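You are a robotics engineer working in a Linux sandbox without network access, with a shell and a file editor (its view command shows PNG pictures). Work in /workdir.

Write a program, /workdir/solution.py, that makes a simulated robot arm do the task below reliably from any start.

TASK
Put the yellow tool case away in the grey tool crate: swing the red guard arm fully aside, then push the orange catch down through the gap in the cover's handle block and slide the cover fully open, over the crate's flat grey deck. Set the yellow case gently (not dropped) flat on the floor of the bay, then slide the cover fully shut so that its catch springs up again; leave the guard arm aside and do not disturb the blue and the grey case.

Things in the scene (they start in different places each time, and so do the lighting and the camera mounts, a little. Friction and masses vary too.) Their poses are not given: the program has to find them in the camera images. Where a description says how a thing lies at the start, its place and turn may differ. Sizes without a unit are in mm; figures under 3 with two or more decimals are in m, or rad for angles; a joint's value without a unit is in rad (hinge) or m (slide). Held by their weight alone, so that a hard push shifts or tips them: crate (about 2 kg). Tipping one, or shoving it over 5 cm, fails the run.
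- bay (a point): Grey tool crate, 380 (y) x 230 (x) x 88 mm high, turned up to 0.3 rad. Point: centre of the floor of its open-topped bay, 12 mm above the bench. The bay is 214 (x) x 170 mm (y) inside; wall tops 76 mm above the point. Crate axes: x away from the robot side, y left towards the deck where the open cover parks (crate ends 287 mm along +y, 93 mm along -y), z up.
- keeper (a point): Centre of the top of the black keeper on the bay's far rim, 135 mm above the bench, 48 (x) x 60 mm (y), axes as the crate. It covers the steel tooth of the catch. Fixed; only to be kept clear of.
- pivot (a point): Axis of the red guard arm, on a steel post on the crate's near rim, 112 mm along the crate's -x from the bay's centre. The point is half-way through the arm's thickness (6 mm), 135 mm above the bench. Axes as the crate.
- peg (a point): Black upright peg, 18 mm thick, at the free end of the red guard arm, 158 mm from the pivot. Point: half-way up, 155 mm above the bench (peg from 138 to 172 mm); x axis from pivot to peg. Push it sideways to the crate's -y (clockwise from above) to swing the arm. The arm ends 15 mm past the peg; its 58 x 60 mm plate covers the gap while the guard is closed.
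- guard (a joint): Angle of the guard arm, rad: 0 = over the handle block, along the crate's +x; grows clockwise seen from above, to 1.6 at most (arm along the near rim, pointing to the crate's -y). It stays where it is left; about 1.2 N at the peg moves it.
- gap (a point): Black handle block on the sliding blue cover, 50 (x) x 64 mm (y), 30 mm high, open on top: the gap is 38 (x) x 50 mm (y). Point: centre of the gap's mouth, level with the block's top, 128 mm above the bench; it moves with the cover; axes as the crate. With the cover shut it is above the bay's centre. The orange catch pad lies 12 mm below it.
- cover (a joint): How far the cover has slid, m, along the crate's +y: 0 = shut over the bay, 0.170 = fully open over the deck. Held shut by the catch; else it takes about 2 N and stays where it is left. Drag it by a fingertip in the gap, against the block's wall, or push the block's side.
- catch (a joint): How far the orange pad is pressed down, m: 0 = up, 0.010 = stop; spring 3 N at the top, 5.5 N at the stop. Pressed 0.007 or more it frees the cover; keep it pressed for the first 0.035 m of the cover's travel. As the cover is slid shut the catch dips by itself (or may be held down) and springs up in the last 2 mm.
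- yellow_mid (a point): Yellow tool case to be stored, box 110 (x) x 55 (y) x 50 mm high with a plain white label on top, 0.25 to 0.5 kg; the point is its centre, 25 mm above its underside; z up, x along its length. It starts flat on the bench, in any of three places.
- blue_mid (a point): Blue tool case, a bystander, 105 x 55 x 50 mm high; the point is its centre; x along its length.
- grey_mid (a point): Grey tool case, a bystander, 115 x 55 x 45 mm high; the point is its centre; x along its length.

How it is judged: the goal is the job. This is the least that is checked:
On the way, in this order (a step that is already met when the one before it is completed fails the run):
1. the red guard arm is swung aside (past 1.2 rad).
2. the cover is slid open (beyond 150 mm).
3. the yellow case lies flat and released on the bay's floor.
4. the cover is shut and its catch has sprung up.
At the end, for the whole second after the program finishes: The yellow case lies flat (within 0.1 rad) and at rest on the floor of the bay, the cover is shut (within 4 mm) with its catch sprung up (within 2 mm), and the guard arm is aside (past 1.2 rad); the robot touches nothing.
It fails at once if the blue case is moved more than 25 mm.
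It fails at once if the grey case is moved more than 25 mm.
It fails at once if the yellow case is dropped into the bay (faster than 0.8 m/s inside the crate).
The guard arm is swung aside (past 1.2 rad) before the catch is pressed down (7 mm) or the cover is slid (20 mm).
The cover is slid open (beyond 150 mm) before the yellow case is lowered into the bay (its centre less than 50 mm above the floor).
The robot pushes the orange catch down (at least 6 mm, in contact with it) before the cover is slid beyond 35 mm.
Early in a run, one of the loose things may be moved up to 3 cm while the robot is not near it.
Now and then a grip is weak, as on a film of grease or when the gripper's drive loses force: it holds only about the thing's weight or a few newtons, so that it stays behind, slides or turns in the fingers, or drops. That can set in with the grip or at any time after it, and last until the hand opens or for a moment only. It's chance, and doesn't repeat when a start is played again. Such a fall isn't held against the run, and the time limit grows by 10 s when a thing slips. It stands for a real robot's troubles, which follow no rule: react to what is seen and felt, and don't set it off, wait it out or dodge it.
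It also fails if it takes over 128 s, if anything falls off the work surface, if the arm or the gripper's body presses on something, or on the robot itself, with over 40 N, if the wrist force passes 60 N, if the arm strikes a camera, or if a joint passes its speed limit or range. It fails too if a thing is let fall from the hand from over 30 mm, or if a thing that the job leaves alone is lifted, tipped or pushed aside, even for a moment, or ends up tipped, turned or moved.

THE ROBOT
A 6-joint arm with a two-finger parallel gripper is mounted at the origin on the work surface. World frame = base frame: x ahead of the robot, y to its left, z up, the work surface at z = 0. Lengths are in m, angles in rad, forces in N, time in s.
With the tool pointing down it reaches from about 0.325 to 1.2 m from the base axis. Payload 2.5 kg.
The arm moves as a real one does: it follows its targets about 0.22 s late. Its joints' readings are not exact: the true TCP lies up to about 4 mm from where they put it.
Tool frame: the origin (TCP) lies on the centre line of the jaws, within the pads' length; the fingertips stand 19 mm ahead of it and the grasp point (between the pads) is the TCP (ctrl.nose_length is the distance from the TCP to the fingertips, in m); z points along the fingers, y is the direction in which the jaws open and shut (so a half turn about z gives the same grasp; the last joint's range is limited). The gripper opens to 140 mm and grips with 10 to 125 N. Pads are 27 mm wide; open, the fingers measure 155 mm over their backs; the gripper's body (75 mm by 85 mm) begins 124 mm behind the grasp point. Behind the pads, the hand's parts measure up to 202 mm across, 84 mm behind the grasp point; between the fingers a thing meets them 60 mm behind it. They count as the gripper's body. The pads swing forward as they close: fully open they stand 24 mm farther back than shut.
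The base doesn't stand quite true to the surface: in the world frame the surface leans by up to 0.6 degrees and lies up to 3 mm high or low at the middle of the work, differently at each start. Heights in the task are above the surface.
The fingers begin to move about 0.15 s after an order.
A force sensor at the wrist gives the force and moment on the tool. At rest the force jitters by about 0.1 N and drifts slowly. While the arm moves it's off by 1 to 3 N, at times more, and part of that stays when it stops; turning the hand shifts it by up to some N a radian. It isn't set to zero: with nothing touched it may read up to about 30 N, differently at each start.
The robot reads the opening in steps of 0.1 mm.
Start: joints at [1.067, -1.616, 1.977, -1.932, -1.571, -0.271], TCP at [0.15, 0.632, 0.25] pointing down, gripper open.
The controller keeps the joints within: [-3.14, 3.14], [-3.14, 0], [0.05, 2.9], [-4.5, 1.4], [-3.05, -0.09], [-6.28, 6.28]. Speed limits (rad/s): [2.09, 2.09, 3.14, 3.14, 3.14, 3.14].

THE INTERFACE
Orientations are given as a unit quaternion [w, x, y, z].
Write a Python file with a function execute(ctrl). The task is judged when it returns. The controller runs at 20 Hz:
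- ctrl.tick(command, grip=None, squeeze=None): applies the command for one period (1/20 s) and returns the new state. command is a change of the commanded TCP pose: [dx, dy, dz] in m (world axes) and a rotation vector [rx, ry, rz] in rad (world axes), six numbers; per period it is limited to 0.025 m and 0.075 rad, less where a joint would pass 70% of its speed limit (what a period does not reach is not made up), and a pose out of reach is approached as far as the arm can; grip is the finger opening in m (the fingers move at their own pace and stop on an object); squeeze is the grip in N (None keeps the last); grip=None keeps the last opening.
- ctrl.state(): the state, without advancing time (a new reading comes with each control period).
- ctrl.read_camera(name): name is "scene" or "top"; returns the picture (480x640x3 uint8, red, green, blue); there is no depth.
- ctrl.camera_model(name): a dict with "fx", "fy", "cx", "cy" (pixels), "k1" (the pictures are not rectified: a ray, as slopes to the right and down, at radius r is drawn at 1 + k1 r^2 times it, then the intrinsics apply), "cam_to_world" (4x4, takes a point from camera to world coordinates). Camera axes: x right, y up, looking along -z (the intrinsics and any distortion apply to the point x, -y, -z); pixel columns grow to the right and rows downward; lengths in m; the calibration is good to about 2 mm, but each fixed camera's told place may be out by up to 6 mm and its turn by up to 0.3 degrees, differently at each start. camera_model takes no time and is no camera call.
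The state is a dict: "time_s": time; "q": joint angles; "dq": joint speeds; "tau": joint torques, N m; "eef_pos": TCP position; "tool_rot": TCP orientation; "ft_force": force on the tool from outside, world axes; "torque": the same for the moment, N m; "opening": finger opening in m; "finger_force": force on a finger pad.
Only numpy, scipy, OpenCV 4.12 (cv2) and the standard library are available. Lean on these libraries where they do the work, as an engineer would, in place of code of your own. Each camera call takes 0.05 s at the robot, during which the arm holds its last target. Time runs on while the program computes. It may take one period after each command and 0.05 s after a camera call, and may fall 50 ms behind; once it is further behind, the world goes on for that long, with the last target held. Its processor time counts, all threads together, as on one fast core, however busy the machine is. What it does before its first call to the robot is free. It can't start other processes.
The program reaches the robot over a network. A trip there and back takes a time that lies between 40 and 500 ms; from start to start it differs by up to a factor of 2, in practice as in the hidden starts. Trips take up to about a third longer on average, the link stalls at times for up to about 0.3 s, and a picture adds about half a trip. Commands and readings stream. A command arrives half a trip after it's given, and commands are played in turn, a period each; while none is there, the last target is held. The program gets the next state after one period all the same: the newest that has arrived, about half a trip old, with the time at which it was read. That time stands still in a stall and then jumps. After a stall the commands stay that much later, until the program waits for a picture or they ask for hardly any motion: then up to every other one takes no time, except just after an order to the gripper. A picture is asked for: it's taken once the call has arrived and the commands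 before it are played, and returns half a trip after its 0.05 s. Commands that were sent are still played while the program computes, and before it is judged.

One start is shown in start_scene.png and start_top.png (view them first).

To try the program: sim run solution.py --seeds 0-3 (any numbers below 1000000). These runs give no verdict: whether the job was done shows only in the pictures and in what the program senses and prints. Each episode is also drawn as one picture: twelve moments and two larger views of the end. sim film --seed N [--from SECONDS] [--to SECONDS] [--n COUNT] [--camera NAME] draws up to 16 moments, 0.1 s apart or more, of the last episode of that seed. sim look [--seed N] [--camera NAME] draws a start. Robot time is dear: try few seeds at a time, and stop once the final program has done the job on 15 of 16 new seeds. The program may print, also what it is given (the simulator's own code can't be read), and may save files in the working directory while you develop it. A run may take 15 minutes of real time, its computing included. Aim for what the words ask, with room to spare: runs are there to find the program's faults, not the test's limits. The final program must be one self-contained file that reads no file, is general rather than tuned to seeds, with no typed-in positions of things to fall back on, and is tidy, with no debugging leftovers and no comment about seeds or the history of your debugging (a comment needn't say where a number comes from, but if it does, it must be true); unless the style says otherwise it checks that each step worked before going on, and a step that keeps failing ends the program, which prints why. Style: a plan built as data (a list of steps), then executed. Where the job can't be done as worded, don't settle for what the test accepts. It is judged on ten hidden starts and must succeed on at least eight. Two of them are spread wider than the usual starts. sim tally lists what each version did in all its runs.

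View /workdir/start_scene.png

View /workdir/start_top.png

```bash
cd /workdir; ls -la; sim --help; sim run --help; sim look --help; nproc; python3 -c "import cv2, scipy; print(cv2.__version__, scipy.__version__)"
```

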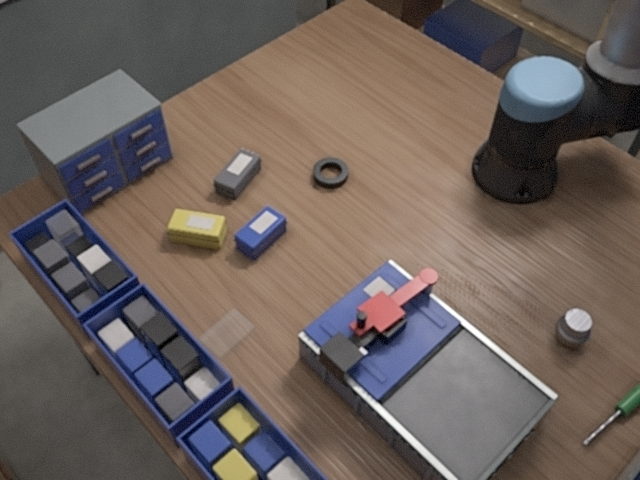

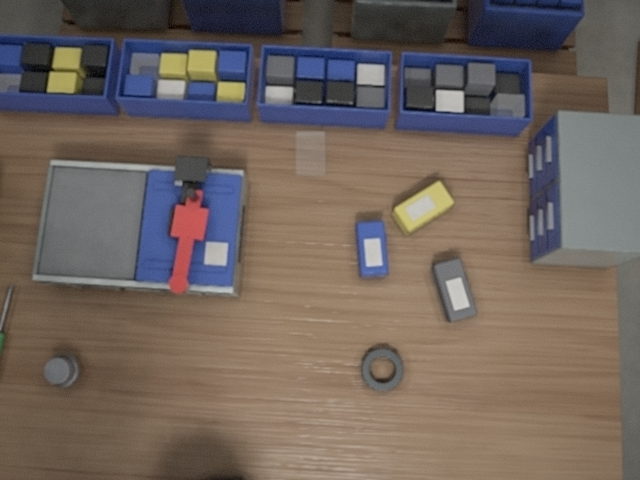

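```text
total 848
drwxr-xr-x  3 agent agent   4096 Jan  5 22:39 .
drwxr-xr-x 23 root  root    4096 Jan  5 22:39 ..
drwxr-xr-x  2 agent agent   4096 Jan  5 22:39 pics
-rw-r--r--  1 agent agent 460991 Jan  1  1970 start_scene.png
-rw-r--r--  1 agent agent 390094 Jan  1  1970 start_top.png
usage: sim [-h] {run,look,film,tally} ...

positional arguments:
  {run,look,film,tally}

options:
  -h, --help            show this help message and exit
usage: sim run [-h] [--seeds SEEDS] [--film] program

positional arguments:
  program

options:
  -h, --help     show this help message and exit
  --seeds SEEDS
  --film
usage: sim look [-h] [--seed SEED] [--camera CAMERA]

options:
  -h, --help       show this help message and exit
  --seed SEED
  --camera CAMERA
4
4.12.0 1.16.1
```

```bash
cd /workdir; for s in 1 2; do sim look --seed $s; sim look --seed $s --camera top; done; ls pics; sim tally
```

```text
picture: /workdir/pics/look_1.png
picture: /workdir/pics/look_2.png
picture: /workdir/pics/look_3.png
picture: /workdir/pics/look_4.png
look_1.png
look_2.png
look_3.png
look_4.png
no runs yet
```

View /workdir/pics/look_1.png

View /workdir/pics/look_4.png

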